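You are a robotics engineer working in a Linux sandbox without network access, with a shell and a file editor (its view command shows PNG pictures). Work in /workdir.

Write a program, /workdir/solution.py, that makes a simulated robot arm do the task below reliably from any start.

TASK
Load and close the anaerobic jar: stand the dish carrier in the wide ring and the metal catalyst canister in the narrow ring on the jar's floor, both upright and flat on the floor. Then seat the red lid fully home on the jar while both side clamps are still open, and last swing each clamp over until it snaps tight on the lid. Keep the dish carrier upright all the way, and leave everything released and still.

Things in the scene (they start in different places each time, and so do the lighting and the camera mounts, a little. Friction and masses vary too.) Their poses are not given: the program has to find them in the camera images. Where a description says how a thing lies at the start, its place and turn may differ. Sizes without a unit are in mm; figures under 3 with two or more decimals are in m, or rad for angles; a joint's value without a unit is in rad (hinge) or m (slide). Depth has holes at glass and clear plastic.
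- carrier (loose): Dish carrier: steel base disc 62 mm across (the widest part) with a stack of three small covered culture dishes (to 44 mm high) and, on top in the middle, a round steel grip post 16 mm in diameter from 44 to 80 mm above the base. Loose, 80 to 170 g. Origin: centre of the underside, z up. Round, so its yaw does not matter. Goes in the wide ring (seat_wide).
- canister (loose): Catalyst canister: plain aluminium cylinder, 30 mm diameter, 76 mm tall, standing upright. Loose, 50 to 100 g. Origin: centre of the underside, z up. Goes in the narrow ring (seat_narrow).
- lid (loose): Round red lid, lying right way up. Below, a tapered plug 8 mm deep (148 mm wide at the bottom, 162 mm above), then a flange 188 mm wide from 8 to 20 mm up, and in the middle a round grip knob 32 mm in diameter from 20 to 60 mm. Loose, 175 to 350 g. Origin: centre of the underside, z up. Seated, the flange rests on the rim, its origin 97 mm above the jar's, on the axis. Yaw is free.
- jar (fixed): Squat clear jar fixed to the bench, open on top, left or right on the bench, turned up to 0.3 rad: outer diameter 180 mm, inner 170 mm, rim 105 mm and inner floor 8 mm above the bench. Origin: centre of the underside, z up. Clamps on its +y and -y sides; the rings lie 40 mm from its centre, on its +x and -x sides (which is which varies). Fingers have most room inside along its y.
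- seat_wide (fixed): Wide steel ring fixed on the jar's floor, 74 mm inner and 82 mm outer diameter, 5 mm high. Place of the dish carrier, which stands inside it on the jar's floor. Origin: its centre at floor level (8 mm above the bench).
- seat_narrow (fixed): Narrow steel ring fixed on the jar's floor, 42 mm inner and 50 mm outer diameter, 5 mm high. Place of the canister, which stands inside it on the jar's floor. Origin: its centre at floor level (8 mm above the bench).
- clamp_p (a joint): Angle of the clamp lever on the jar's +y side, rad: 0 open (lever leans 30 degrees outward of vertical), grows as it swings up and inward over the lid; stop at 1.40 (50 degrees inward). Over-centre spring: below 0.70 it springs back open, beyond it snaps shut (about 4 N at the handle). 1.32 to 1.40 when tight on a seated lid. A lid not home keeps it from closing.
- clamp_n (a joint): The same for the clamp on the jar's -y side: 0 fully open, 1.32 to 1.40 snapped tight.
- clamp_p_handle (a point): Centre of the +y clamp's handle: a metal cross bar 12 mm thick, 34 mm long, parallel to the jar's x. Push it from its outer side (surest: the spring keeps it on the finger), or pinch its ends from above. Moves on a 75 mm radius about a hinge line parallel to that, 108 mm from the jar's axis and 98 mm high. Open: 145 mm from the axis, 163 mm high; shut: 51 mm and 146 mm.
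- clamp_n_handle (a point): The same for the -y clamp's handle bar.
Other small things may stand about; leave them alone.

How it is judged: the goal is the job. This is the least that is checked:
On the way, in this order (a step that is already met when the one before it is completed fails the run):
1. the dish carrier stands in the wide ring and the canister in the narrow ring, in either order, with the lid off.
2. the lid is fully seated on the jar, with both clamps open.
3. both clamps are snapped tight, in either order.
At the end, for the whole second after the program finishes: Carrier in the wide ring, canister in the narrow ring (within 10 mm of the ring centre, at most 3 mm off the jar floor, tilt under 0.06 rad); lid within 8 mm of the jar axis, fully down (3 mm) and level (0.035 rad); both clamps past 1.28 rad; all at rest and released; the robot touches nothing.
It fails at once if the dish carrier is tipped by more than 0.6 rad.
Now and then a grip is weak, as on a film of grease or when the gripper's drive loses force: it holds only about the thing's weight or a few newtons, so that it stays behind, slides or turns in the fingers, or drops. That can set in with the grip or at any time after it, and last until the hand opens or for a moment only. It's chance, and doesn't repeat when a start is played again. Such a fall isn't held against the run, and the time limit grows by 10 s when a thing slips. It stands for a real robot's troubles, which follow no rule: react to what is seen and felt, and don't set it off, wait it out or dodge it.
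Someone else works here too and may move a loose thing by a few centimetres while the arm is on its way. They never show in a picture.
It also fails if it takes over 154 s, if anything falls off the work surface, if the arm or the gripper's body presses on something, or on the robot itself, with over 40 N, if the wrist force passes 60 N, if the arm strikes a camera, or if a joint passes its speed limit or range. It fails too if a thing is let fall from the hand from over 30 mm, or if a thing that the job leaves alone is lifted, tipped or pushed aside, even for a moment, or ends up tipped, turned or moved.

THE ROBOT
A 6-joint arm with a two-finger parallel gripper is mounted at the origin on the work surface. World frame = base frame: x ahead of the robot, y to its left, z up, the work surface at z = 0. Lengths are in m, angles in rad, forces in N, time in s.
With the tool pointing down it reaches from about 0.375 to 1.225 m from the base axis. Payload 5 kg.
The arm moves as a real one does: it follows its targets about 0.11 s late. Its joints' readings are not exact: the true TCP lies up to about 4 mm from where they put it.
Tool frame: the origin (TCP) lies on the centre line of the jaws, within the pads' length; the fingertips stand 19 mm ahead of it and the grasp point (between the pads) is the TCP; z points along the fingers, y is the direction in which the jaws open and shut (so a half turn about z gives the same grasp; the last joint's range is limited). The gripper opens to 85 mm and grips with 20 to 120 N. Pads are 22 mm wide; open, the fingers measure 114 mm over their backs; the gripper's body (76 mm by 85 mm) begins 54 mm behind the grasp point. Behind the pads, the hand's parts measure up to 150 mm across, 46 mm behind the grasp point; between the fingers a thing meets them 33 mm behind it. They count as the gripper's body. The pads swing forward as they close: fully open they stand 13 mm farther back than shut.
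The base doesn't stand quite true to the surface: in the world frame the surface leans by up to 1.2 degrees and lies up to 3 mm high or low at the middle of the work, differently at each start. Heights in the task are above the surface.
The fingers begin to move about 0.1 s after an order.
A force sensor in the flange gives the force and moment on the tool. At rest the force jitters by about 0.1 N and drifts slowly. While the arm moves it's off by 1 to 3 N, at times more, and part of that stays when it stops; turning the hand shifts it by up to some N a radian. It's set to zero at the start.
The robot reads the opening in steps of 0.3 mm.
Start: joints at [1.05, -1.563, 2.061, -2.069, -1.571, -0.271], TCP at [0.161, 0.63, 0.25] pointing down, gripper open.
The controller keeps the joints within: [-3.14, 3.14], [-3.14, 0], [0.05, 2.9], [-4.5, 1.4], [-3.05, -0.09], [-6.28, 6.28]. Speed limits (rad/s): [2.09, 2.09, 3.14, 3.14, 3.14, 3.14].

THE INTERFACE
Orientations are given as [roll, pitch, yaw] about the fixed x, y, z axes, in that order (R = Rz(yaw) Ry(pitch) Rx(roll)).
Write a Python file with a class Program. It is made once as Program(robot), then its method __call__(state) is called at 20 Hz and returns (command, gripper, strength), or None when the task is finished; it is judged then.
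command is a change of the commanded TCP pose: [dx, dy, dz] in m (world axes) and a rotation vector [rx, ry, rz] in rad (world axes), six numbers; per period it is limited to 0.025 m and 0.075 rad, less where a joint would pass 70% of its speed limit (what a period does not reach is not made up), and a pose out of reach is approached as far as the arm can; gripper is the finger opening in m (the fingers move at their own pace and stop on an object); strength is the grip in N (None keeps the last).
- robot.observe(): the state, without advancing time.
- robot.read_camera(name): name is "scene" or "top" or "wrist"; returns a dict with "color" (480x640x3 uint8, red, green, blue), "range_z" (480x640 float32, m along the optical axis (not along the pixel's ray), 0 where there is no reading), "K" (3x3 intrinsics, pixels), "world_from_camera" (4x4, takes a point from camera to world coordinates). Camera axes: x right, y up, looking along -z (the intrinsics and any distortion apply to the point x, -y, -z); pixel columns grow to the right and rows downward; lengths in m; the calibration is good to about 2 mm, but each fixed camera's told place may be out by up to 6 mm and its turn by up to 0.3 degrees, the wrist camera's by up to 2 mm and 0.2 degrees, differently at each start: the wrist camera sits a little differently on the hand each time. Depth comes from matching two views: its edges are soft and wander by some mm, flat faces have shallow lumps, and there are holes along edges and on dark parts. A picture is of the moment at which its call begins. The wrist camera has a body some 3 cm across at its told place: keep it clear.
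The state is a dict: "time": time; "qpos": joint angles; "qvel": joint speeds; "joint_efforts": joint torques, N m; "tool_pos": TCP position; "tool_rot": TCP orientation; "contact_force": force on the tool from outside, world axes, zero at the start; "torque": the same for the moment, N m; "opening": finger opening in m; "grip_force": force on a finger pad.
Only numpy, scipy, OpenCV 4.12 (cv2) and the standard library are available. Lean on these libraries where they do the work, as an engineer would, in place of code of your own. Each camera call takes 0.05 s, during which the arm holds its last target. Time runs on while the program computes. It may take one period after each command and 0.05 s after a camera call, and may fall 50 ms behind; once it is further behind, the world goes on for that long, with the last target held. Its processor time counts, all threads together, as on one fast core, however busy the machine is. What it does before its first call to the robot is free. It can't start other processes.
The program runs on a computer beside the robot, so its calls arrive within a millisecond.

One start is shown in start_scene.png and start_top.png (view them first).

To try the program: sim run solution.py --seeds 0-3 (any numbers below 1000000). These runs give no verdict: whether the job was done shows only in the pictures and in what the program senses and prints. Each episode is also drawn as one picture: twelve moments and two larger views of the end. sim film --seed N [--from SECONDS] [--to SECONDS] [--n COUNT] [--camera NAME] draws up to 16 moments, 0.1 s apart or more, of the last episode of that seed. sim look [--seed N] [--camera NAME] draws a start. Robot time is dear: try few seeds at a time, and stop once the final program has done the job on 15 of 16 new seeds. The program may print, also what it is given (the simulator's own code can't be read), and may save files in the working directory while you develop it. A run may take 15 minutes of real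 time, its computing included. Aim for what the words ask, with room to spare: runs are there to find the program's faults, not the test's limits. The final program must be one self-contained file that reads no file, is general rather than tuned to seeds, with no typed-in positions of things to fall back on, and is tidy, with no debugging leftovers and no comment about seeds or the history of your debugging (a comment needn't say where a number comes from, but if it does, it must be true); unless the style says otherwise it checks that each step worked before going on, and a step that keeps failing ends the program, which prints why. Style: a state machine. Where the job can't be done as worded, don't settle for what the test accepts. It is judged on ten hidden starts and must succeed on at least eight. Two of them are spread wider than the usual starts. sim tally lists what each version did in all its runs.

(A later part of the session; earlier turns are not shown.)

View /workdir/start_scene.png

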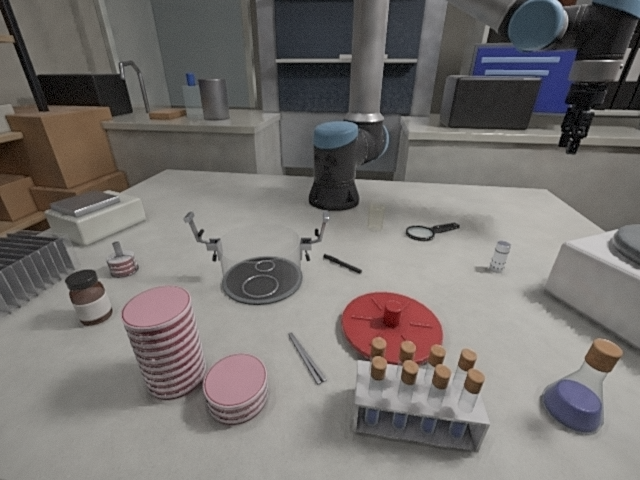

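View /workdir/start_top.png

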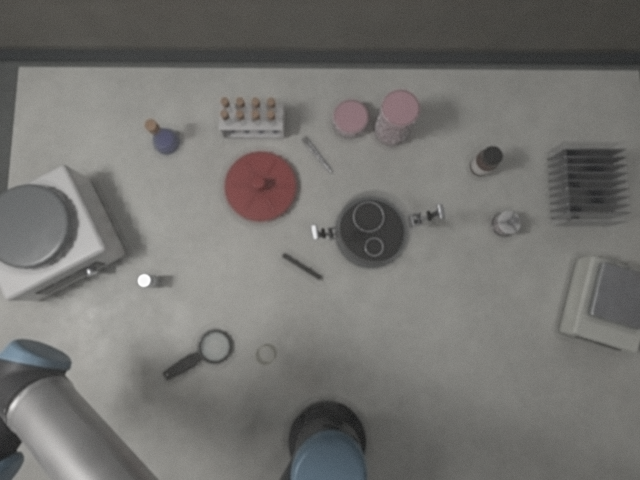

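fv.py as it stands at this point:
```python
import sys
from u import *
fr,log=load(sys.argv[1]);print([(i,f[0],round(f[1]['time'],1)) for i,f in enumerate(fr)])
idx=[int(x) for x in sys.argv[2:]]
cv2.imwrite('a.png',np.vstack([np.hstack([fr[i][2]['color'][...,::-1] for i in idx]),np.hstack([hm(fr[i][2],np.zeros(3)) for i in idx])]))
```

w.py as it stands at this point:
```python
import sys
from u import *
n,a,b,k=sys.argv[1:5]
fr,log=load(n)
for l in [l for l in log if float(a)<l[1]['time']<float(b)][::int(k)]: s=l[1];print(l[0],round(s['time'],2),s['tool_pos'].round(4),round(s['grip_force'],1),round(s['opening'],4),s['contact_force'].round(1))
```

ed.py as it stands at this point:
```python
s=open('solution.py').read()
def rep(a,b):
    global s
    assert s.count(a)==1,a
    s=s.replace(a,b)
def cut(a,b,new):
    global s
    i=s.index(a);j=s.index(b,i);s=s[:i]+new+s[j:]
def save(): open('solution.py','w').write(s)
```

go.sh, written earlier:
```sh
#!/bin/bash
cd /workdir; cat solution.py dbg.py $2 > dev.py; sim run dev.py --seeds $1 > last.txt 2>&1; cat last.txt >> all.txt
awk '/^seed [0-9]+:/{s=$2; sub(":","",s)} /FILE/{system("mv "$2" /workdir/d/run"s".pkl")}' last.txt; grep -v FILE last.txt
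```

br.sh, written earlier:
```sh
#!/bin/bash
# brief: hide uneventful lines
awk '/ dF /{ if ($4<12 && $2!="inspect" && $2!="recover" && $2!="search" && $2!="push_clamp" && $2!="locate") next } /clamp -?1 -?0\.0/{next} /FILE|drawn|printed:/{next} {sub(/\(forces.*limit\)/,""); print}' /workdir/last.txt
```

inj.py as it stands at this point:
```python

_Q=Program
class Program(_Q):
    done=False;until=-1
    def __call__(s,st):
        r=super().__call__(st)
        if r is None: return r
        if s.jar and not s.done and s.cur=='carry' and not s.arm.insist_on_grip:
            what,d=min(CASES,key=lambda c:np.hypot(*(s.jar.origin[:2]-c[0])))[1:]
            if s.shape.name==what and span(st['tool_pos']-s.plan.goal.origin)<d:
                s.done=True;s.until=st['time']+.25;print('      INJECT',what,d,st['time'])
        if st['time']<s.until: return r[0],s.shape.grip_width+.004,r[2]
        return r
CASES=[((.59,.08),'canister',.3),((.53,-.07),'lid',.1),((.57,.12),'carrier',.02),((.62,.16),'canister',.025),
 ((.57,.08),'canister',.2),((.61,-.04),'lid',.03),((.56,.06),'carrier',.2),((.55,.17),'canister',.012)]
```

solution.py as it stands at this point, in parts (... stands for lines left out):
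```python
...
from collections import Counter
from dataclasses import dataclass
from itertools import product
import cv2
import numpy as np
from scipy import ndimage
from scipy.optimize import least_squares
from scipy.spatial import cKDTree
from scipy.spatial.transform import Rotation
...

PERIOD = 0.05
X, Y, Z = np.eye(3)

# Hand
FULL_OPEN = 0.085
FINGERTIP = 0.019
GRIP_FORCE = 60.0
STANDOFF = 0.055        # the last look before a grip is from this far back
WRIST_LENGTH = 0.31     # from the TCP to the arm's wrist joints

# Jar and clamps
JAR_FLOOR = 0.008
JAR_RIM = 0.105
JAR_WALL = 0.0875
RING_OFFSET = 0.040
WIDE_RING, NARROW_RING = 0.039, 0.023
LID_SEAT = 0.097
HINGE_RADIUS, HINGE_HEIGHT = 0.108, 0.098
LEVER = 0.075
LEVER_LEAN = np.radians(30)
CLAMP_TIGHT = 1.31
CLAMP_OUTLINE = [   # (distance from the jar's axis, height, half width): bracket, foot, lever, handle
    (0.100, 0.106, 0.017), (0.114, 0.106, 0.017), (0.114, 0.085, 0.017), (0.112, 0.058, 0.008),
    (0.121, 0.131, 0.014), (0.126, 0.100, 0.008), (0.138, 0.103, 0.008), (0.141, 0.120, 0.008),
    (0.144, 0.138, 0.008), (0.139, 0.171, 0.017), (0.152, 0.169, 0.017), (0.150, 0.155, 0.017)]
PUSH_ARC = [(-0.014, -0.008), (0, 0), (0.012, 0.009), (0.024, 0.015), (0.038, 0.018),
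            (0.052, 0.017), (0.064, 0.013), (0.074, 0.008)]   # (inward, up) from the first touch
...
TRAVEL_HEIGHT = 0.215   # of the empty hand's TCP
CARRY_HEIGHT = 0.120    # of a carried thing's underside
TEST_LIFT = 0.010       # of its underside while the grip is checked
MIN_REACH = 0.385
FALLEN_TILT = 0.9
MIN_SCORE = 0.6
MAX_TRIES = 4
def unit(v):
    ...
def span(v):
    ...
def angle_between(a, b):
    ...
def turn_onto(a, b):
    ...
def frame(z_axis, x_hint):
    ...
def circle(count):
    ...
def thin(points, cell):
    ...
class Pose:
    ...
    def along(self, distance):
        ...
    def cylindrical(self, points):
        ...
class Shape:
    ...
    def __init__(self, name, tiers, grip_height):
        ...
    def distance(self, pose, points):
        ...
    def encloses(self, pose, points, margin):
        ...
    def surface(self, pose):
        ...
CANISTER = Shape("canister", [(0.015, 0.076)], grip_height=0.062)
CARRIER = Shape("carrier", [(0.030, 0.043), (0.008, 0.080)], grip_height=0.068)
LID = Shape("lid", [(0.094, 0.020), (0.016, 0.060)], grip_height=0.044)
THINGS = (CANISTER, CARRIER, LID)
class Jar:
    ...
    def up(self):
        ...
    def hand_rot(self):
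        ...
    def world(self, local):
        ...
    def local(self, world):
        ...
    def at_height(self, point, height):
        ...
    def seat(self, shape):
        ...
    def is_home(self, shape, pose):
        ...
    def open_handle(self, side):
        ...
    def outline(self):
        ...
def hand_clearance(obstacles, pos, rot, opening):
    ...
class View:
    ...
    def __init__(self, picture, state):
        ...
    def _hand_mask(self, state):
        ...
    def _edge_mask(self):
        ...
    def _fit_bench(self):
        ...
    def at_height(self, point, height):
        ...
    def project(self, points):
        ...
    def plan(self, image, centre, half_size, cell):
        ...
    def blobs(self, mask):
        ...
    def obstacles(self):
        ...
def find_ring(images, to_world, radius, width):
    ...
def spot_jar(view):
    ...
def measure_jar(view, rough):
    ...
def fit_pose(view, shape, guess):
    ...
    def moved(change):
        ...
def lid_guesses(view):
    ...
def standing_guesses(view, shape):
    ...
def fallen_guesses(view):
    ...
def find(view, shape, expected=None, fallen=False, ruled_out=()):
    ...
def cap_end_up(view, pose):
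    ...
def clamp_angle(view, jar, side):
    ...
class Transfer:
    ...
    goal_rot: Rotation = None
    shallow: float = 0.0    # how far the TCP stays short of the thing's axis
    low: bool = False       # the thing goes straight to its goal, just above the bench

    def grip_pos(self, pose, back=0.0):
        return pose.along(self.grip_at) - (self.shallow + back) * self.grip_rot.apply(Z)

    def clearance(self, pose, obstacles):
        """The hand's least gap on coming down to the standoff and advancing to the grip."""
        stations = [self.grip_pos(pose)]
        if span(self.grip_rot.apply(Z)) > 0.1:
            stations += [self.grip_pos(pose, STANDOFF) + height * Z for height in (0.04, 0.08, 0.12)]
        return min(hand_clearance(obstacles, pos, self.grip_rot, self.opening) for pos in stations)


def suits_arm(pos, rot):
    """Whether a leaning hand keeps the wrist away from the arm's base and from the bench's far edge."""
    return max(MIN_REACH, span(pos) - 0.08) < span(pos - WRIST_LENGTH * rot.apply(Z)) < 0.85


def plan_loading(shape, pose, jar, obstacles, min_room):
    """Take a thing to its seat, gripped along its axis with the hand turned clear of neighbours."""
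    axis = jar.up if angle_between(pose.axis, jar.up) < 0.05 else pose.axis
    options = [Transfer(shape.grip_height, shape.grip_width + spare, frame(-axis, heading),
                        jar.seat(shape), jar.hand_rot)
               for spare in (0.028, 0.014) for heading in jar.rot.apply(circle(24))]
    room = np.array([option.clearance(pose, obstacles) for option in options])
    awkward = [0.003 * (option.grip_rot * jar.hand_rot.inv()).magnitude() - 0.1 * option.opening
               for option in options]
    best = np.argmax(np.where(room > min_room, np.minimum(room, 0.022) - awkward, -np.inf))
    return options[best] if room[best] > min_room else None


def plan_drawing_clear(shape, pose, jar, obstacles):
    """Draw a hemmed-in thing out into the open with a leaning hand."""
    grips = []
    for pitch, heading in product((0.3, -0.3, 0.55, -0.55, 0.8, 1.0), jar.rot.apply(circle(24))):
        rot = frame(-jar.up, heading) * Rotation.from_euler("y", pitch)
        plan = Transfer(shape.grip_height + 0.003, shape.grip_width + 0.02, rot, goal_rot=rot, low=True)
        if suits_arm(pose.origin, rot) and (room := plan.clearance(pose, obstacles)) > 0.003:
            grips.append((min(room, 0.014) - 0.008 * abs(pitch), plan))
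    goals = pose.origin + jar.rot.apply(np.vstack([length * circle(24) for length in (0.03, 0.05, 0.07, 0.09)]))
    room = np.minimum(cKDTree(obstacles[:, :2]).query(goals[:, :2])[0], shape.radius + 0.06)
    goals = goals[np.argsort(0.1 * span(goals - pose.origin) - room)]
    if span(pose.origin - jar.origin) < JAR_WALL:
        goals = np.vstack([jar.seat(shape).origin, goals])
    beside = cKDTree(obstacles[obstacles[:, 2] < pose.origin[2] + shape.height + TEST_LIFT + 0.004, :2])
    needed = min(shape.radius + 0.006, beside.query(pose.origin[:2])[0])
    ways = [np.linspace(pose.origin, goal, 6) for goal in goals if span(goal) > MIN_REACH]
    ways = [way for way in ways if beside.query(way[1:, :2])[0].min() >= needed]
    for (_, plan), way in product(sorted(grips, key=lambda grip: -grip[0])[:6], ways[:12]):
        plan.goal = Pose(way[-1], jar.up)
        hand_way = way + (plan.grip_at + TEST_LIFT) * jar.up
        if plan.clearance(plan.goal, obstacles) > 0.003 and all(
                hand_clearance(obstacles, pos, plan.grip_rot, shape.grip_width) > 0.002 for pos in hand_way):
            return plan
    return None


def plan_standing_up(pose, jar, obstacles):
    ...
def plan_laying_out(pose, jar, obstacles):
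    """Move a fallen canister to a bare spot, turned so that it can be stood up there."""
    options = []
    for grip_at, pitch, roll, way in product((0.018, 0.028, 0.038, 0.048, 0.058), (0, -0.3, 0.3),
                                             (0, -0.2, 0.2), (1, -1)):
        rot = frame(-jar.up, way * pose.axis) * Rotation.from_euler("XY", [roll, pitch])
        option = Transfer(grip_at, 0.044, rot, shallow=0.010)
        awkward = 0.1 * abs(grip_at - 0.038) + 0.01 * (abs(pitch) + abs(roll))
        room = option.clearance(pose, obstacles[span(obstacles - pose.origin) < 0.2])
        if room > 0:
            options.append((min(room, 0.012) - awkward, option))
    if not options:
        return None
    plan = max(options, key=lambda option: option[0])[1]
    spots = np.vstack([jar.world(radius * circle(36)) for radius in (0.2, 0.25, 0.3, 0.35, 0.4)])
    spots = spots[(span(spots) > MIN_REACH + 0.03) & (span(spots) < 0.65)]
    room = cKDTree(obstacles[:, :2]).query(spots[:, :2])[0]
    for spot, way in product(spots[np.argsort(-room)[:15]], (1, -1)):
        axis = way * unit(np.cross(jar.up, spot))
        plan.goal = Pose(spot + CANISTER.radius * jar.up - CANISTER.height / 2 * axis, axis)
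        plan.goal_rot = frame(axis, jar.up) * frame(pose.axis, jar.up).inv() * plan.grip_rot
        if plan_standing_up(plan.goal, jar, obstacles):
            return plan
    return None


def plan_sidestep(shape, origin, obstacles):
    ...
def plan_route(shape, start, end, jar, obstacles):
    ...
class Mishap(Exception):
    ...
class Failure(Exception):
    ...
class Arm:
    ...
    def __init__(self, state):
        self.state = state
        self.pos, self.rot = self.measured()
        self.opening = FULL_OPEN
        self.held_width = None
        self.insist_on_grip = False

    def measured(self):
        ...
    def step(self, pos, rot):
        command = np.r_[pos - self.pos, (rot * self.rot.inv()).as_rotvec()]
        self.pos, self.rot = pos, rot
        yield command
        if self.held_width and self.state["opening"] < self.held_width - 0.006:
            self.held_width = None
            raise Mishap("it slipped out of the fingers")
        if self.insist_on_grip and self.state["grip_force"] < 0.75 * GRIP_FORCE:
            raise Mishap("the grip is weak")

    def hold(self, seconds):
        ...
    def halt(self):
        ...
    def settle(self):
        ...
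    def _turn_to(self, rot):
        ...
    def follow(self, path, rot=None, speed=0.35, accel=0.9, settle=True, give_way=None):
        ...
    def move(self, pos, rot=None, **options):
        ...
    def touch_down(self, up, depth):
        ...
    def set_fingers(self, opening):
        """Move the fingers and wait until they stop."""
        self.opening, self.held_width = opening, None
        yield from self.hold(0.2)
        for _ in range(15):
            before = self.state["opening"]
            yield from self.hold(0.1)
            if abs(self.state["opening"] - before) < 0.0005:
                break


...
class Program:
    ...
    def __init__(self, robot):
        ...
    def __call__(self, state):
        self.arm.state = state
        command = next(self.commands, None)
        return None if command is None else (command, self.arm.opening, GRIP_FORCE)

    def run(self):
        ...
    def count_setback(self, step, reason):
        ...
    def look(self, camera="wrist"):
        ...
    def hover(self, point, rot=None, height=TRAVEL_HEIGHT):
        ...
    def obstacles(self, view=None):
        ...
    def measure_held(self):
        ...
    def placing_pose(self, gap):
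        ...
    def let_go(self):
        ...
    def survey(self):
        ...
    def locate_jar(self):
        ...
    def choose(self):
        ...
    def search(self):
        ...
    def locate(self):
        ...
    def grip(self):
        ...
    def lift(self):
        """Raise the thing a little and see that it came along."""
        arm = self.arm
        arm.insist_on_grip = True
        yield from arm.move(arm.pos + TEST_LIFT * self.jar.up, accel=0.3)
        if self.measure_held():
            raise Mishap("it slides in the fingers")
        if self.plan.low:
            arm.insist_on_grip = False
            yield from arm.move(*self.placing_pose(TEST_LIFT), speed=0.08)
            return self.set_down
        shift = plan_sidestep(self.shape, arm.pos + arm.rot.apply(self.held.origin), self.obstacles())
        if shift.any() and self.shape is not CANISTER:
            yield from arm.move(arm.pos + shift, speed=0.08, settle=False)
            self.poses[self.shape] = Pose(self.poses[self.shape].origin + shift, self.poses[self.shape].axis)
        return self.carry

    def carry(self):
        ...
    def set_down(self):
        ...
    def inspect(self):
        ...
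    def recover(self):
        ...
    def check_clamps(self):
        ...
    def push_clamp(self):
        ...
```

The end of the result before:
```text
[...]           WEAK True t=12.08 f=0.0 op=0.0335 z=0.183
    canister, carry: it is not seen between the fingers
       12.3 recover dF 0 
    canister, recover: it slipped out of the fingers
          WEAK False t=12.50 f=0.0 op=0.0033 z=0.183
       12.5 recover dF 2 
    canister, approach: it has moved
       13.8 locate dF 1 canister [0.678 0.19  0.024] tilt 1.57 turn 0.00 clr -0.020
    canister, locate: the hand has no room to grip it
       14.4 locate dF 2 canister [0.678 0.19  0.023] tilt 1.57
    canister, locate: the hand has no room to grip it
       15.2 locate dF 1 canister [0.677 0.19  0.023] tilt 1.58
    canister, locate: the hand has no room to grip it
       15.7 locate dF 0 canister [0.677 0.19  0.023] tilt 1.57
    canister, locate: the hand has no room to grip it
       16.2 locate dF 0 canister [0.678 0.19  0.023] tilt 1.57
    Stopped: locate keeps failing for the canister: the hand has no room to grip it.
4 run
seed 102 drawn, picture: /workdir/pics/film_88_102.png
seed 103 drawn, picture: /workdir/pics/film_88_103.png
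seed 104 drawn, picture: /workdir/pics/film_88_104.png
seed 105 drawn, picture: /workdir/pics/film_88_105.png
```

```bash
cd /workdir; python3 fv.py 102 -1; cp a.png b.png; python3 fv.py 105 -1; python3 -c "
import cv2,numpy as np;cv2.imwrite('a.png',np.hstack([cv2.imread('b.png'),cv2.imread('a.png')]))"; python3 w.py 102 13.3 14.6 1
```

View /workdir/a.png

```text
[(0, 'survey', 0.1), (1, 'locate_jar', 3.6), (2, 'locate', 6.5), (3, 'grip', 8.0), (4, 'grip', 9.4), (5, 'grip', 9.9), (6, 'lift', 10.6), (7, 'carry', 11.8), (8, 'locate', 16.4), (9, 'locate', 17.4), (10, 'locate', 17.9), (11, 'locate', 18.4)]
[(0, 'survey', 0.1), (1, 'locate_jar', 3.5), (2, 'locate', 5.0), (3, 'grip', 6.7), (4, 'grip', 8.0), (5, 'grip', 8.6), (6, 'lift', 9.3), (7, 'carry', 10.4), (8, 'carry', 12.3), (9, 'locate', 14.4), (10, 'locate', 15.2), (11, 'locate', 15.7), (12, 'locate', 16.2), (13, 'locate', 16.7)]
carry 13.34 [ 0.3736 -0.257   0.1761] 59.1 0.0286 [ 0.5 -1.4  0.3]
carry 13.39 [ 0.3758 -0.2429  0.1763] 59.1 0.0286 [ 1.4 -1.8 -1.3]
carry 13.44 [ 0.3785 -0.2287  0.1764] 59.1 0.0286 [ 1.8 -1.9 -0.9]
carry 13.49 [ 0.3818 -0.2146  0.1767] 59.1 0.0286 [ 1.6 -1.3 -1.9]
carry 13.54 [ 0.3857 -0.2004  0.1768] 11.1 0.0296 [ 0.5  0.5 -1.8]
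carry 13.59 [ 0.3901 -0.1862  0.1769] 7.9 0.0296 [-0.9 -0.   0.4]
carry 13.64 [ 0.3951 -0.1722  0.1771] 7.2 0.0296 [ 0.3  0.9 -0.1]
carry 13.69 [ 0.4006 -0.1585  0.1773] 7.1 0.0296 [-0.  -0.7  0.4]
carry 13.74 [ 0.4067 -0.1449  0.1773] 7.1 0.0296 [-0.7 -1.1 -1.9]
carry 13.79 [ 0.4133 -0.1316  0.1775] 7.1 0.0296 [-0.6 -0.4 -1.3]
carry 13.84 [ 0.4205 -0.1186  0.1777] 7.1 0.0296 [-1.3 -1.1 -1.2]
carry 13.89 [ 0.428  -0.1061  0.1778] 7.1 0.0296 [0.8 0.3 0.6]
carry 13.94 [ 0.436  -0.0939  0.178 ] 7.1 0.0296 [ 1.1  0.2 -0.3]
carry 13.99 [ 0.4444 -0.0821  0.1782] 0.0 0.0337 [ 1.7  0.2 -1.1]
carry 14.04 [ 0.4531 -0.0708  0.1783] 0.0 0.034 [ 1.5  0.7 -1.3]
carry 14.09 [ 0.4621 -0.0599  0.1784] 0.0 0.034 [ 2.6  0.4 -0.1]
carry 14.14 [ 0.4712 -0.0495  0.1785] 0.0 0.034 [1.7 1.5 0.5]
carry 14.19 [ 0.4805 -0.0396  0.1786] 0.0 0.034 [ 0.4  0.4 -1.4]
carry 14.24 [ 0.49   -0.0302  0.1787] 0.0 0.028 [1.  0.9 0.7]
recover 14.29 [ 0.4994 -0.0212  0.1788] 0.0 0.0207 [ 1.4  1.6 -0. ]
recover 14.34 [ 0.5084 -0.0131  0.1789] 0.0 0.0133 [ 3.8  1.9 -1.2]
recover 14.39 [ 0.5144 -0.0078  0.1789] 0.0 0.0057 [ 2.7  1.7 -0.8]
recover 14.44 [ 0.5171 -0.0052  0.1788] 0.0 0.0003 [ 2.2  0.8 -0.1]
recover 14.49 [ 0.5183 -0.0041  0.1788] 0.0 0.0 [1.2 0.7 0.2]
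recover 14.54 [ 0.5187 -0.0036  0.1787] 0.0 0.0 [ 0.9  0.6 -0.1]
recover 14.59 [ 0.5189 -0.0034  0.1787] 0.0 0.0 [ 0.5  0.8 -0.2]
```

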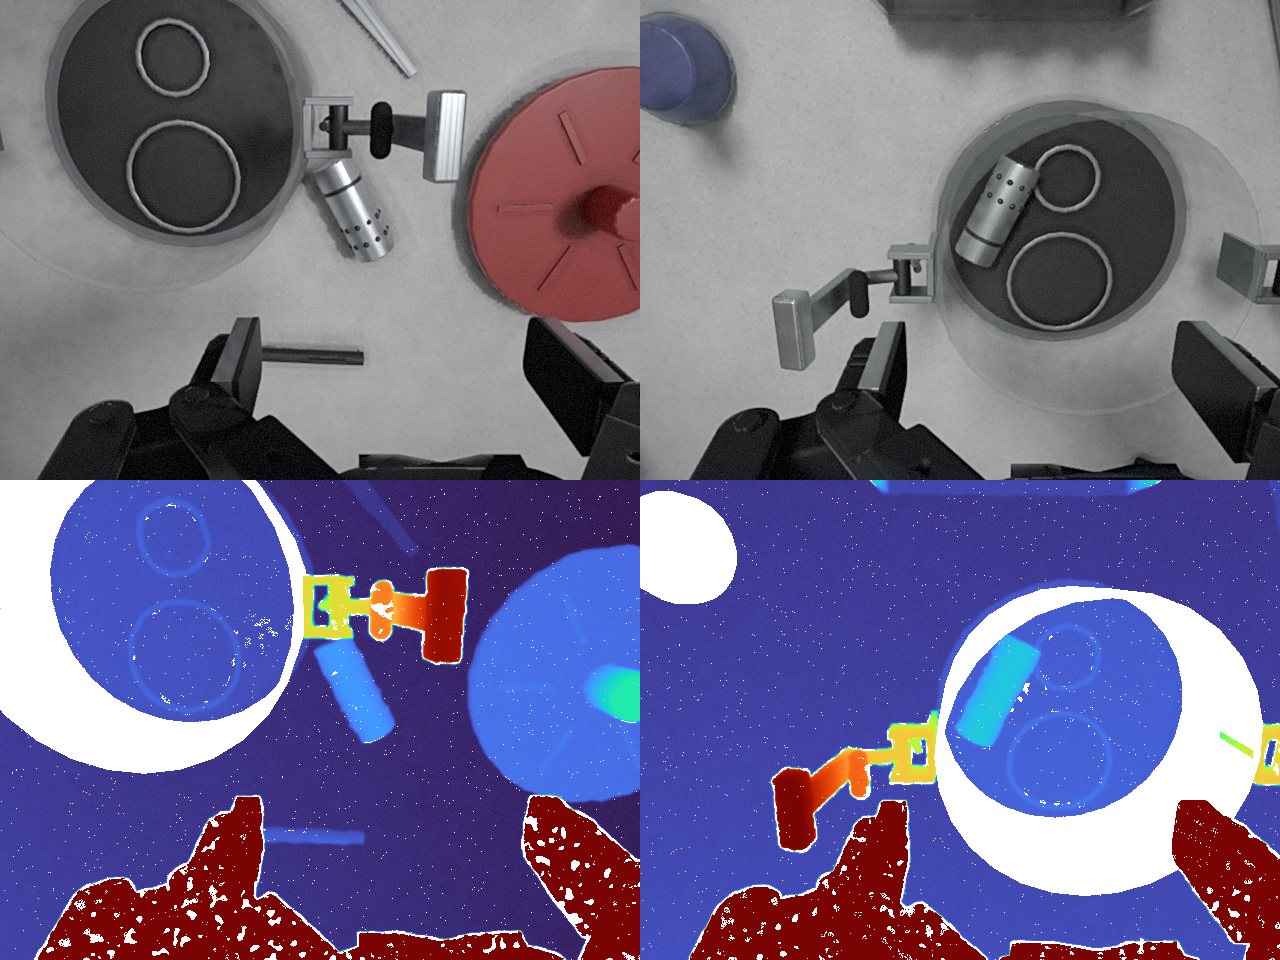

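```bash
cd /workdir; python3 - <<'E'
from ed import *
rep('''    for grip_at, pitch, roll, way in product((0.018, 0.028, 0.038, 0.048, 0.058), (0, -0.3, 0.3),
                                             (0, -0.2, 0.2), (1, -1)):''','''    nearby = obstacles[span(obstacles - pose.origin) < 0.3]
    for grip_at, pitch, roll, way in product(np.linspace(0.014, 0.062, 5), np.linspace(-0.8, 0.8, 7),
                                             (0, -0.2, 0.2), (1, -1)):''')
rep('''        awkward = 0.1 * abs(grip_at - 0.038) + 0.01 * (abs(pitch) + abs(roll))
        room = option.clearance(pose, obstacles[span(obstacles - pose.origin) < 0.2])
        if room > 0:
''','''        awkward = (0.1 * abs(grip_at - 0.038) + 0.005 * abs(pitch) + 0.02 * abs(roll)
                   + 0.0005 * (rot * jar.hand_rot.inv()).magnitude())
        if suits_arm(pose.along(grip_at), rot) and (room := option.clearance(pose, nearby)) > 0:
''')
rep("if plan_standing_up(plan.goal, jar, obstacles):","if (suits_arm(spot, plan.goal_rot) and plan_standing_up(plan.goal, jar, obstacles)):".replace("(suits","suits").replace("obstacles))","obstacles)"))
cut('''    """Whether a leaning hand keeps''',"def plan_loading",'''    """Whether a leaning hand keeps the wrist away from the arm's base and from the bench's far edge."""
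    wrist = span(pos - WRIST_LENGTH * rot.apply(Z))
    return max(min(MIN_REACH, span(pos)) - 0.03, span(pos) - 0.13) < wrist < 0.85


''')
rep('''        shift = plan_sidestep(self.shape, arm.pos + arm.rot.apply(self.held.origin), self.obstacles())
        if shift.any() and self.shape is not CANISTER:
''','''        if self.shape is CANISTER:   # it is narrower than the hand, so it leaves the way the hand came
            shift = -STANDOFF * (arm.rot.apply(Z) + self.jar.up) * [1, 1, 0]
        else:
            shift = plan_sidestep(self.shape, arm.pos + arm.rot.apply(self.held.origin), self.obstacles())
        if span(shift) > 0.003:
''')
rep('''        if self.insist_on_grip and self.state["grip_force"] < 0.75 * GRIP_FORCE:
            raise Mishap("the grip is weak")
''','''        if self.held_width and self.state["grip_force"] < 0.85 * GRIP_FORCE:
            self.strength = MAX_GRIP_FORCE
            if self.insist_on_grip:
                raise Mishap("the grip is weak")
''')
rep("GRIP_FORCE = 60.0\n","GRIP_FORCE, MAX_GRIP_FORCE = 60.0, 120.0\n")
rep("        self.opening = FULL_OPEN\n        self.held_width","        self.opening, self.strength = FULL_OPEN, GRIP_FORCE\n        self.held_width")
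rep("self.opening, self.held_width = opening, None","self.opening, self.strength, self.held_width = opening, GRIP_FORCE, None")
rep("self.arm.opening, GRIP_FORCE)","self.arm.opening, self.arm.strength)")
save()
E
sed -i "s/((.57,.08),'canister',.2)/((.57,.08),'canister',.3)/" inj.py
./go.sh 102,107,110,117 inj.py >/dev/null; ./br.sh; grep drawn last.txt
```

```text
seed 102: ran (31.37 s, 2.52 s of it while the program computed)
  peaks : {'wrist_N': 3.95, 'joint_speed': 0.43}; upsets: ['carrier was moved 26 mm at 2.0 s']
        3.6 locate dF 3 canister [ 0.396 -0.48  -0.009] tilt 0.02 turn 0.00 clr 0.030
    canister, lift: the grip is weak
          WEAK True t=10.00 f=8.3 op=0.0296 z=0.053
          WEAK False t=10.15 f=3.6 op=0.0299 z=0.053
       10.0 recover dF 2 
       11.6 locate dF 1 canister [ 0.396 -0.481 -0.009] tilt 0.02 turn 0.00 clr 0.030
    canister, lift: the grip is weak
          WEAK True t=15.16 f=13.5 op=0.0296 z=0.053
          WEAK False t=15.31 f=5.1 op=0.0299 z=0.053
       15.2 recover dF 3 
       16.7 locate dF 2 canister [ 0.396 -0.48  -0.009] tilt 0.02 turn 0.00 clr 0.030
          INJECT canister 0.3 24.2083
          WEAK True t=24.36 f=0.0 op=0.0335 z=0.178
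    canister, carry: it slipped out of the fingers
          WEAK False t=24.66 f=0.0 op=0.0207 z=0.179
       24.7 recover dF 4 
    canister, approach: it has moved
       26.2 locate dF 2 canister [ 0.563 -0.082  0.01 ] tilt 1.57 turn 0.00 clr -0.013
    canister, locate: the hand has no room to grip it
       26.8 locate dF 2 canister [ 0.491 -0.062  0.011] tilt 1.57
    canister, locate: the hand has no room to grip it
       27.7 locate dF 1 canister [ 0.491 -0.062  0.011] tilt 1.57
    canister, locate: the hand has no room to grip it
       28.4 locate dF 0 canister [ 0.491 -0.062  0.011] tilt 1.56
    canister, locate: the hand has no room to grip it
       29.0 locate dF 1 canister [ 0.491 -0.062  0.011] tilt 1.57
    Stopped: locate keeps failing for the canister: the hand has no room to grip it.
seed 107: ran (78.33 s, 1.78 s of it while the program computed)
  peaks : {'wrist_N': 8.71, 'joint_speed': 0.43}
        3.7 locate dF 4 canister [ 0.404  0.381 -0.003] tilt 0.01 turn 0.00 clr 0.030
    canister, lift: the grip is weak
          WEAK True t=9.13 f=27.7 op=0.0294 z=0.059
          WEAK False t=9.28 f=23.1 op=0.0294 z=0.059
        9.1 recover dF 3 
       10.7 locate dF 1 canister [ 0.405  0.381 -0.003] tilt 0.00 turn 0.00 clr 0.030
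          INJECT canister 0.3 16.5917
          WEAK True t=16.74 f=0.0 op=0.0335 z=0.181
    canister, carry: it slipped out of the fingers
          WEAK False t=17.04 f=0.0 op=0.0207 z=0.180
       17.0 recover dF 4 
    canister, approach: it has moved
       18.5 locate dF 2 canister [ 0.433  0.307 -0.003] tilt 0.01 turn 0.00 clr 0.030
       19.1 locate dF 2 canister [ 0.433  0.308 -0.003] tilt 0.02 turn 0.00 clr 0.030
       31.7 inspect dF 2 canister off [-0.1  0.6  0. ] tilt 0.007
       32.4 locate dF 3 carrier [ 0.41  -0.36   0.001] tilt 0.01 turn 0.00 clr 0.030
       48.1 inspect dF 2 carrier off [ 1.1 -1.  -0.2] tilt 0.003
       48.8 locate dF 4 lid [ 0.534 -0.224 -0.   ] tilt 0.00 turn 0.00 clr 0.030
       62.6 inspect dF 1 lid off [-0.5  1.   0.3] tilt 0.001
       63.8 push_clamp dF 5 
          clamp 1 1.371
       70.4 push_clamp dF 5 
          clamp 1 1.369
          clamp -1 1.378
    Done: the jar is loaded, its lid is seated and both clamps are tight.
seed 110: ran (62.64 s, 1.54 s of it while the program computed)
  peaks : {'wrist_N': 8.84, 'joint_speed': 0.45}
        3.9 locate dF 3 canister [ 0.588 -0.368  0.001] tilt 0.01 turn 0.00 clr 0.030
       17.8 inspect dF 1 canister off [-0.1  0.5  0.2] tilt 0.009
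       18.5 locate dF 3 carrier [0.44  0.423 0.002] tilt 0.01 turn 0.00 clr 0.030
       34.4 inspect dF 2 carrier off [ 1.8  0.6 -0.1] tilt 0.007
       35.1 locate dF 4 lid [0.54  0.205 0.003] tilt 0.00 turn 0.00 clr 0.030
          INJECT lid 0.03 44.175
          WEAK True t=44.33 f=0.0 op=0.0354 z=0.233
    lid, carry: it is not seen between the fingers
       44.6 recover dF 0 
    lid, recover: it slipped out of the fingers
          WEAK False t=44.67 f=0.0 op=0.0152 z=0.233
       44.7 recover dF 2 
       46.0 locate dF 2 lid [ 0.627 -0.035  0.1  ] tilt 0.00 turn 0.00 clr 0.030
       46.9 inspect dF 1 lid off [-0.1 -0.1  0.4] tilt 0.001
       48.0 push_clamp dF 4 
          clamp 1 1.367
       54.8 push_clamp dF 5 
          clamp 1 1.365
          clamp -1 1.375
    Done: the jar is loaded, its lid is seated and both clamps are tight.
seed 117: ran (120.11 s, 1.96 s of it while the program computed)
  peaks : {'wrist_N': 18.39, 'joint_speed': 0.42}; upsets: ['carrier was moved 29 mm at 1.6 s']
        3.1 locate dF 3 canister [ 0.529 -0.347 -0.005] tilt 0.02 turn 0.00 clr 0.030
          INJECT canister 0.012 14.05
          WEAK True t=14.20 f=0.0 op=0.0335 z=0.184
    canister, carry: it is not seen between the fingers
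       14.3 recover dF 1 
    canister, recover: it slipped out of the fingers
          WEAK False t=14.50 f=0.0 op=0.0207 z=0.184
       14.5 recover dF 2 
    canister, approach: it has moved
       15.8 locate dF 2 canister [0.578 0.24  0.025] tilt 1.50 turn 0.00 clr 0.000
       16.4 locate dF 2 canister [0.536 0.178 0.03 ] tilt 1.64 turn 1.09 clr 0.011
       23.6 carry dF 13 held [-36.6  -0.7  -2.2] [0.944 0.011 0.33 ]
       28.9 set_down dF 23 
       33.1 locate dF 15 canister [0.259 0.389 0.02 ] tilt 1.58 turn 0.88 clr 0.030
       48.4 set_down dF 17 
       52.6 locate dF 4 canister [0.227 0.406 0.005] tilt 0.02 turn 0.00 clr 0.030
       66.3 inspect dF 2 canister off [-0.6 -0.1 -0.2] tilt 0.003
       67.0 locate dF 4 carrier [0.419 0.486 0.006] tilt 0.00 turn 1.05 clr 0.023
       82.5 inspect dF 3 carrier off [-0.5  1.9 -0.3] tilt 0.004
       83.2 locate dF 2 lid [ 0.557 -0.145 -0.003] tilt 0.01 turn 0.00 clr 0.030
    lid, lift: the grip is weak
          WEAK True t=88.99 f=48.0 op=0.0310 z=0.042
          WEAK False t=90.34 f=45.4 op=0.0310 z=0.041
       89.0 recover dF 5 
       91.8 locate dF 2 lid [ 0.557 -0.149 -0.003] tilt 0.01 turn 0.00 clr 0.030
      104.2 inspect dF 2 lid off [-0.4 -0.2 -0.1] tilt 0.002
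      105.3 push_clamp dF 4 
          clamp 1 1.377
      112.1 push_clamp dF 5 
          clamp 1 1.378
          clamp -1 1.381
    Done: the jar is loaded, its lid is seated and both clamps are tight.
4 run
seed 102 drawn, picture: /workdir/pics/film_92_102.png
seed 107 drawn, picture: /workdir/pics/film_92_107.png
seed 110 drawn, picture: /workdir/pics/film_92_110.png
seed 117 drawn, picture: /workdir/pics/film_92_117.png
```

```bash
cd /workdir; sim film --seed 117 --from 16 --to 56 --n 16; python3 w.py 117 88.8 90.5 2;python3 w.py 117 28.8 32.3 2; python3 w.py 117 48.3 51.8 2; python3 fv.py 102 -1 >/dev/null; cp a.png b.png; python3 fv.py 117 20 29;  python3 -c "
import cv2,numpy as np;cv2.imwrite('a.png',np.hstack([cv2.imread('b.png'),cv2.imread('a.png')]))"; cp $(ls -t pics/part*117.png|head -1) b.png
```

View /workdir/b.png

View /workdir/a.png

```text
picture: /workdir/pics/part_2_117.png
lift 88.84 [ 0.5578 -0.1483  0.0413] 59.2 0.0307 [-9.9 -0.6  2.5]
lift 88.94 [ 0.5576 -0.1482  0.0416] 58.5 0.0307 [-10.3  -0.6  -2.1]
recover 89.04 [ 0.5575 -0.1482  0.0435] 45.8 0.031 [-10.2  -0.4  -2.2]
recover 89.14 [ 0.5576 -0.1482  0.0448] 45.4 0.031 [-10.3  -0.7  -1.5]
recover 89.24 [ 0.5576 -0.1482  0.0451] 45.4 0.031 [-10.9  -0.5  -1.9]
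recover 89.34 [ 0.5575 -0.1483  0.045 ] 45.4 0.031 [-10.5  -0.7  -2.3]
recover 89.44 [ 0.5574 -0.1484  0.0446] 45.4 0.031 [-10.6  -0.2  -1.8]
recover 89.54 [ 0.5574 -0.1484  0.0443] 45.4 0.031 [-10.6  -0.5  -1.7]
recover 89.64 [ 0.5574 -0.1484  0.0442] 45.4 0.031 [-10.6  -1.   -1.4]
recover 89.74 [ 0.5574 -0.1484  0.0442] 45.4 0.031 [-10.6  -0.8  -1.7]
recover 89.84 [ 0.5574 -0.1484  0.0441] 45.4 0.031 [-10.6  -0.4  -1.7]
recover 89.94 [ 0.5574 -0.1484  0.0436] 45.4 0.031 [-10.5  -0.9  -1.4]
recover 90.04 [ 0.5574 -0.1483  0.043 ] 45.4 0.031 [-10.8  -1.   -1.6]
recover 90.14 [ 0.5574 -0.1483  0.0424] 45.4 0.031 [-10.6  -1.   -1.1]
recover 90.24 [ 0.5574 -0.1483  0.0418] 45.4 0.031 [-10.8  -0.8  -1.5]
recover 90.34 [ 0.5575 -0.1484  0.0414] 45.4 0.031 [-10.8  -1.5   2.4]
recover 90.44 [ 0.5574 -0.1484  0.0414] 45.1 0.031 [-10.4  -1.2  -0.2]
carry 28.82 [0.2285 0.4077 0.0577] 59.8 0.028 [ 0.5  8.9 -3. ]
set_down 28.93 [0.2285 0.4078 0.0574] 59.8 0.028 [ 1.   9.6 -3.1]
set_down 29.07 [0.2286 0.4078 0.0572] 59.8 0.028 [ 0.7  9.  -2.2]
set_down 29.18 [0.2286 0.4079 0.0558] 59.8 0.028 [ 1.4  9.5 -2.3]
set_down 29.27 [0.2285 0.4079 0.0525] 59.8 0.028 [-0.1  8.4 -2.6]
set_down 29.38 [0.2284 0.4079 0.0481] 59.8 0.028 [ 0.4  9.2 -2.9]
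set_down 29.48 [0.2282 0.408  0.0436] 59.8 0.028 [ 1.1  9.5 -2.4]
set_down 29.57 [0.2281 0.408  0.0402] 59.8 0.028 [ 0.9  9.2 -3.4]
set_down 29.68 [0.2281 0.408  0.0388] 59.8 0.028 [ 0.4  9.3 -3.2]
set_down 29.77 [0.2281 0.408  0.0385] 59.8 0.028 [ 0.5  9.3 -3. ]
set_down 29.88 [0.2281 0.408  0.0385] 59.8 0.028 [ 0.3  9.1 -3.1]
set_down 29.98 [0.2281 0.408  0.0385] 59.8 0.028 [ 0.8  9.2 -3.1]
set_down 30.07 [0.2281 0.408  0.0384] 59.8 0.028 [ 0.1  9.3 -2.6]
set_down 30.18 [0.2281 0.408  0.0379] 59.8 0.028 [ 0.2  9.6 -3.2]
set_down 30.27 [0.2281 0.408  0.0373] 59.8 0.028 [ 0.6  9.4 -3.7]
set_down 30.38 [0.2281 0.4081 0.0367] 59.8 0.028 [ 0.5  9.3 -3.4]
set_down 30.48 [0.2281 0.4081 0.0361] 59.8 0.028 [ 0.7  9.3 -3.5]
set_down 30.57 [0.2281 0.4081 0.0355] 59.8 0.028 [ 0.3  9.5 -3.3]
set_down 30.68 [0.2281 0.4081 0.0349] 59.8 0.028 [ 0.5  9.5 -3.1]
set_down 30.77 [0.2281 0.4081 0.0343] 59.8 0.028 [ 0.4  9.4 -2.8]
set_down 30.88 [0.2281 0.4081 0.0337] 59.8 0.028 [ 0.7  9.3 -3. ]
set_down 30.98 [0.2281 0.4081 0.0331] 59.8 0.028 [ 0.6  9.3 -3.3]
set_down 31.07 [0.2281 0.4081 0.0325] 59.8 0.028 [ 1.   9.  -2.7]
set_down 31.18 [0.2281 0.4081 0.0319] 59.8 0.028 [ 0.6  9.  -3. ]
set_down 31.27 [0.2281 0.4081 0.0313] 59.8 0.028 [ 0.7  9.2 -3. ]
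set_down 31.38 [0.2281 0.4082 0.0308] 61.7 0.028 [-0.9  6.9 11.5]
set_down 31.48 [0.2282 0.4083 0.0308] 61.8 0.028 [-1.8  6.9  9.7]
set_down 31.57 [0.2281 0.4082 0.0308] 0.2 0.034 [ 0.8  8.8 -2.2]
set_down 31.68 [0.2281 0.4082 0.0308] 0.0 0.0449 [ 0.9  9.6 -2.5]
set_down 31.77 [0.2281 0.4082 0.0308] 0.0 0.0449 [ 0.7  9.2 -2.6]
set_down 31.88 [0.2281 0.4082 0.0308] 0.0 0.0449 [ 0.7  9.2 -2.7]
set_down 31.98 [0.2286 0.4081 0.0322] 0.0 0.0449 [ 0.2  9.4 -3.9]
set_down 32.08 [0.2309 0.408  0.0377] 0.0 0.0449 [-0.7  8.9 -3.6]
set_down 32.17 [0.2353 0.408  0.0483] 0.0 0.0449 [-0.1 10.1 -5.2]
set_down 32.27 [0.2417 0.408  0.0634] 0.0 0.0449 [-0.1 10.9 -3. ]
carry 48.33 [0.2317 0.4022 0.0919] 59.1 0.0283 [-11.5   1.1   2.4]
set_down 48.42 [0.2318 0.4022 0.0917] 59.1 0.0283 [-11.4   1.    3. ]
set_down 48.58 [0.2318 0.4022 0.0916] 59.1 0.0283 [-11.7   1.2   2.9]
set_down 48.67 [0.2319 0.4023 0.0903] 59.1 0.0283 [-11.8   0.1   3.5]
set_down 48.77 [0.2318 0.4023 0.0874] 59.1 0.0283 [-12.1   0.6   3.1]
set_down 48.88 [0.2318 0.4024 0.0833] 59.1 0.0283 [-11.5   0.8   2.4]
set_down 48.98 [0.2317 0.4025 0.079 ] 59.1 0.0283 [-11.5   1.1   1.8]
set_down 49.08 [0.2316 0.4026 0.0753] 59.1 0.0283 [-11.5   1.    2.4]
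set_down 49.17 [0.2316 0.4026 0.0732] 59.1 0.0283 [-11.6   0.7   2.5]
set_down 49.27 [0.2316 0.4027 0.0726] 59.1 0.0283 [-12.    0.9   2.9]
set_down 49.38 [0.2316 0.4027 0.0725] 59.1 0.0283 [-11.9   1.1   2.6]
set_down 49.48 [0.2316 0.4027 0.0725] 59.1 0.0283 [-11.7   0.9   2.9]
set_down 49.58 [0.2316 0.4027 0.0725] 59.1 0.0283 [-12.    0.6   3. ]
set_down 49.67 [0.2316 0.4027 0.0721] 59.1 0.0283 [-11.8   1.1   2.9]
set_down 49.77 [0.2316 0.4027 0.0716] 59.1 0.0283 [-11.8   1.2   2.8]
set_down 49.88 [0.2316 0.4027 0.071 ] 59.1 0.0283 [-12.1   1.1   2.7]
set_down 49.98 [0.2316 0.4027 0.0704] 59.1 0.0283 [-11.9   0.9   3.1]
set_down 50.08 [0.2316 0.4027 0.0698] 59.1 0.0283 [-12.    0.6   3.2]
set_down 50.17 [0.2316 0.4027 0.0692] 59.1 0.0283 [-11.4   1.1   2.7]
set_down 50.27 [0.2316 0.4027 0.0686] 59.1 0.0283 [-11.8   0.9   3. ]
set_down 50.38 [0.2316 0.4028 0.068 ] 59.1 0.0283 [-11.9   0.8   2.8]
set_down 50.48 [0.2316 0.4028 0.0674] 59.1 0.0283 [-11.8   1.1   2.4]
set_down 50.58 [0.2316 0.4028 0.0668] 59.1 0.0283 [-11.9   1.1   2.8]
set_down 50.67 [0.2316 0.4028 0.0662] 59.1 0.0283 [-11.9   1.1   2.2]
set_down 50.77 [0.2316 0.4028 0.0656] 59.1 0.0283 [-12.3   1.    2.4]
set_down 50.88 [0.2316 0.4028 0.065 ] 59.1 0.0283 [-11.9   1.1   2.4]
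set_down 50.98 [0.2316 0.4028 0.0644] 59.1 0.0283 [-12.1   1.1   2.7]
set_down 51.08 [0.2317 0.4029 0.064 ] 60.3 0.0283 [-13.5  -2.   19.2]
set_down 51.17 [0.2317 0.4029 0.0642] 59.5 0.0283 [-12.6  -0.1   8.4]
set_down 51.27 [0.2316 0.4028 0.0641] 0.0 0.0416 [-11.8   1.6   3.7]
set_down 51.38 [0.2316 0.4028 0.0641] 0.0 0.0449 [-11.5   1.2   3.3]
set_down 51.48 [0.2316 0.4028 0.0641] 0.0 0.0449 [-11.6   1.1   3.1]
set_down 51.58 [0.2318 0.4026 0.0644] 0.0 0.0449 [-12.3   1.1   2.6]
set_down 51.67 [0.2342 0.4011 0.0672] 0.0 0.0449 [-12.5   0.8   2.1]
set_down 51.77 [0.2405 0.3976 0.0741] 0.0 0.0449 [-11.7   1.2   3.5]
[(0, 'survey', 0.1), (1, 'locate_jar', 3.1), (2, 'locate', 5.6), (3, 'grip', 7.2), (4, 'grip', 8.5), (5, 'grip', 9.1), (6, 'lift', 9.8), (7, 'carry', 10.9), (8, 'carry', 14.3), (9, 'locate', 16.4), (10, 'locate', 17.2), (11, 'grip', 20.7), (12, 'grip', 22.0), (13, 'grip', 22.5), (14, 'lift', 23.2), (15, 'carry', 24.8), (16, 'carry', 27.3), (17, 'set_down', 28.9), (18, 'locate', 36.9), (19, 'grip', 40.0), (20, 'grip', 41.4), (21, 'grip', 41.8), (22, 'lift', 42.5), (23, 'carry', 44.7), (24, 'carry', 47.1), (25, 'set_down', 48.4), (26, 'locate', 54.0), (27, 'grip', 55.4), (28, 'grip', 56.8), (29, 'grip', 57.3), (30, 'lift', 58.0), (31, 'carry', 59.2), (32, 'carry', 61.4), (33, 'set_down', 62.6), (34, 'inspect', 67.0), (35, 'locate', 68.8), (36, 'grip', 71.7), (37, 'grip', 73.0), (38, 'grip', 73.6), (39, 'lift', 74.3), (40, 'carry', 75.4), (41, 'carry', 77.7), (42, 'set_down', 78.9), (43, 'inspect', 83.2), (44, 'locate', 85.2), (45, 'grip', 86.8), (46, 'grip', 88.2), (47, 'grip', 88.7), (48, 'locate', 92.1), (49, 'grip', 93.7), (50, 'grip', 95.0), (51, 'grip', 95.6), (52, 'lift', 96.3), (53, 'carry', 97.5), (54, 'carry', 100.2), (55, 'set_down', 100.9), (56, 'inspect', 104.5), (57, 'check_clamps', 105.3), (58, 'check_clamps', 112.1), (59, 'check_clamps', 118.6)]
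```

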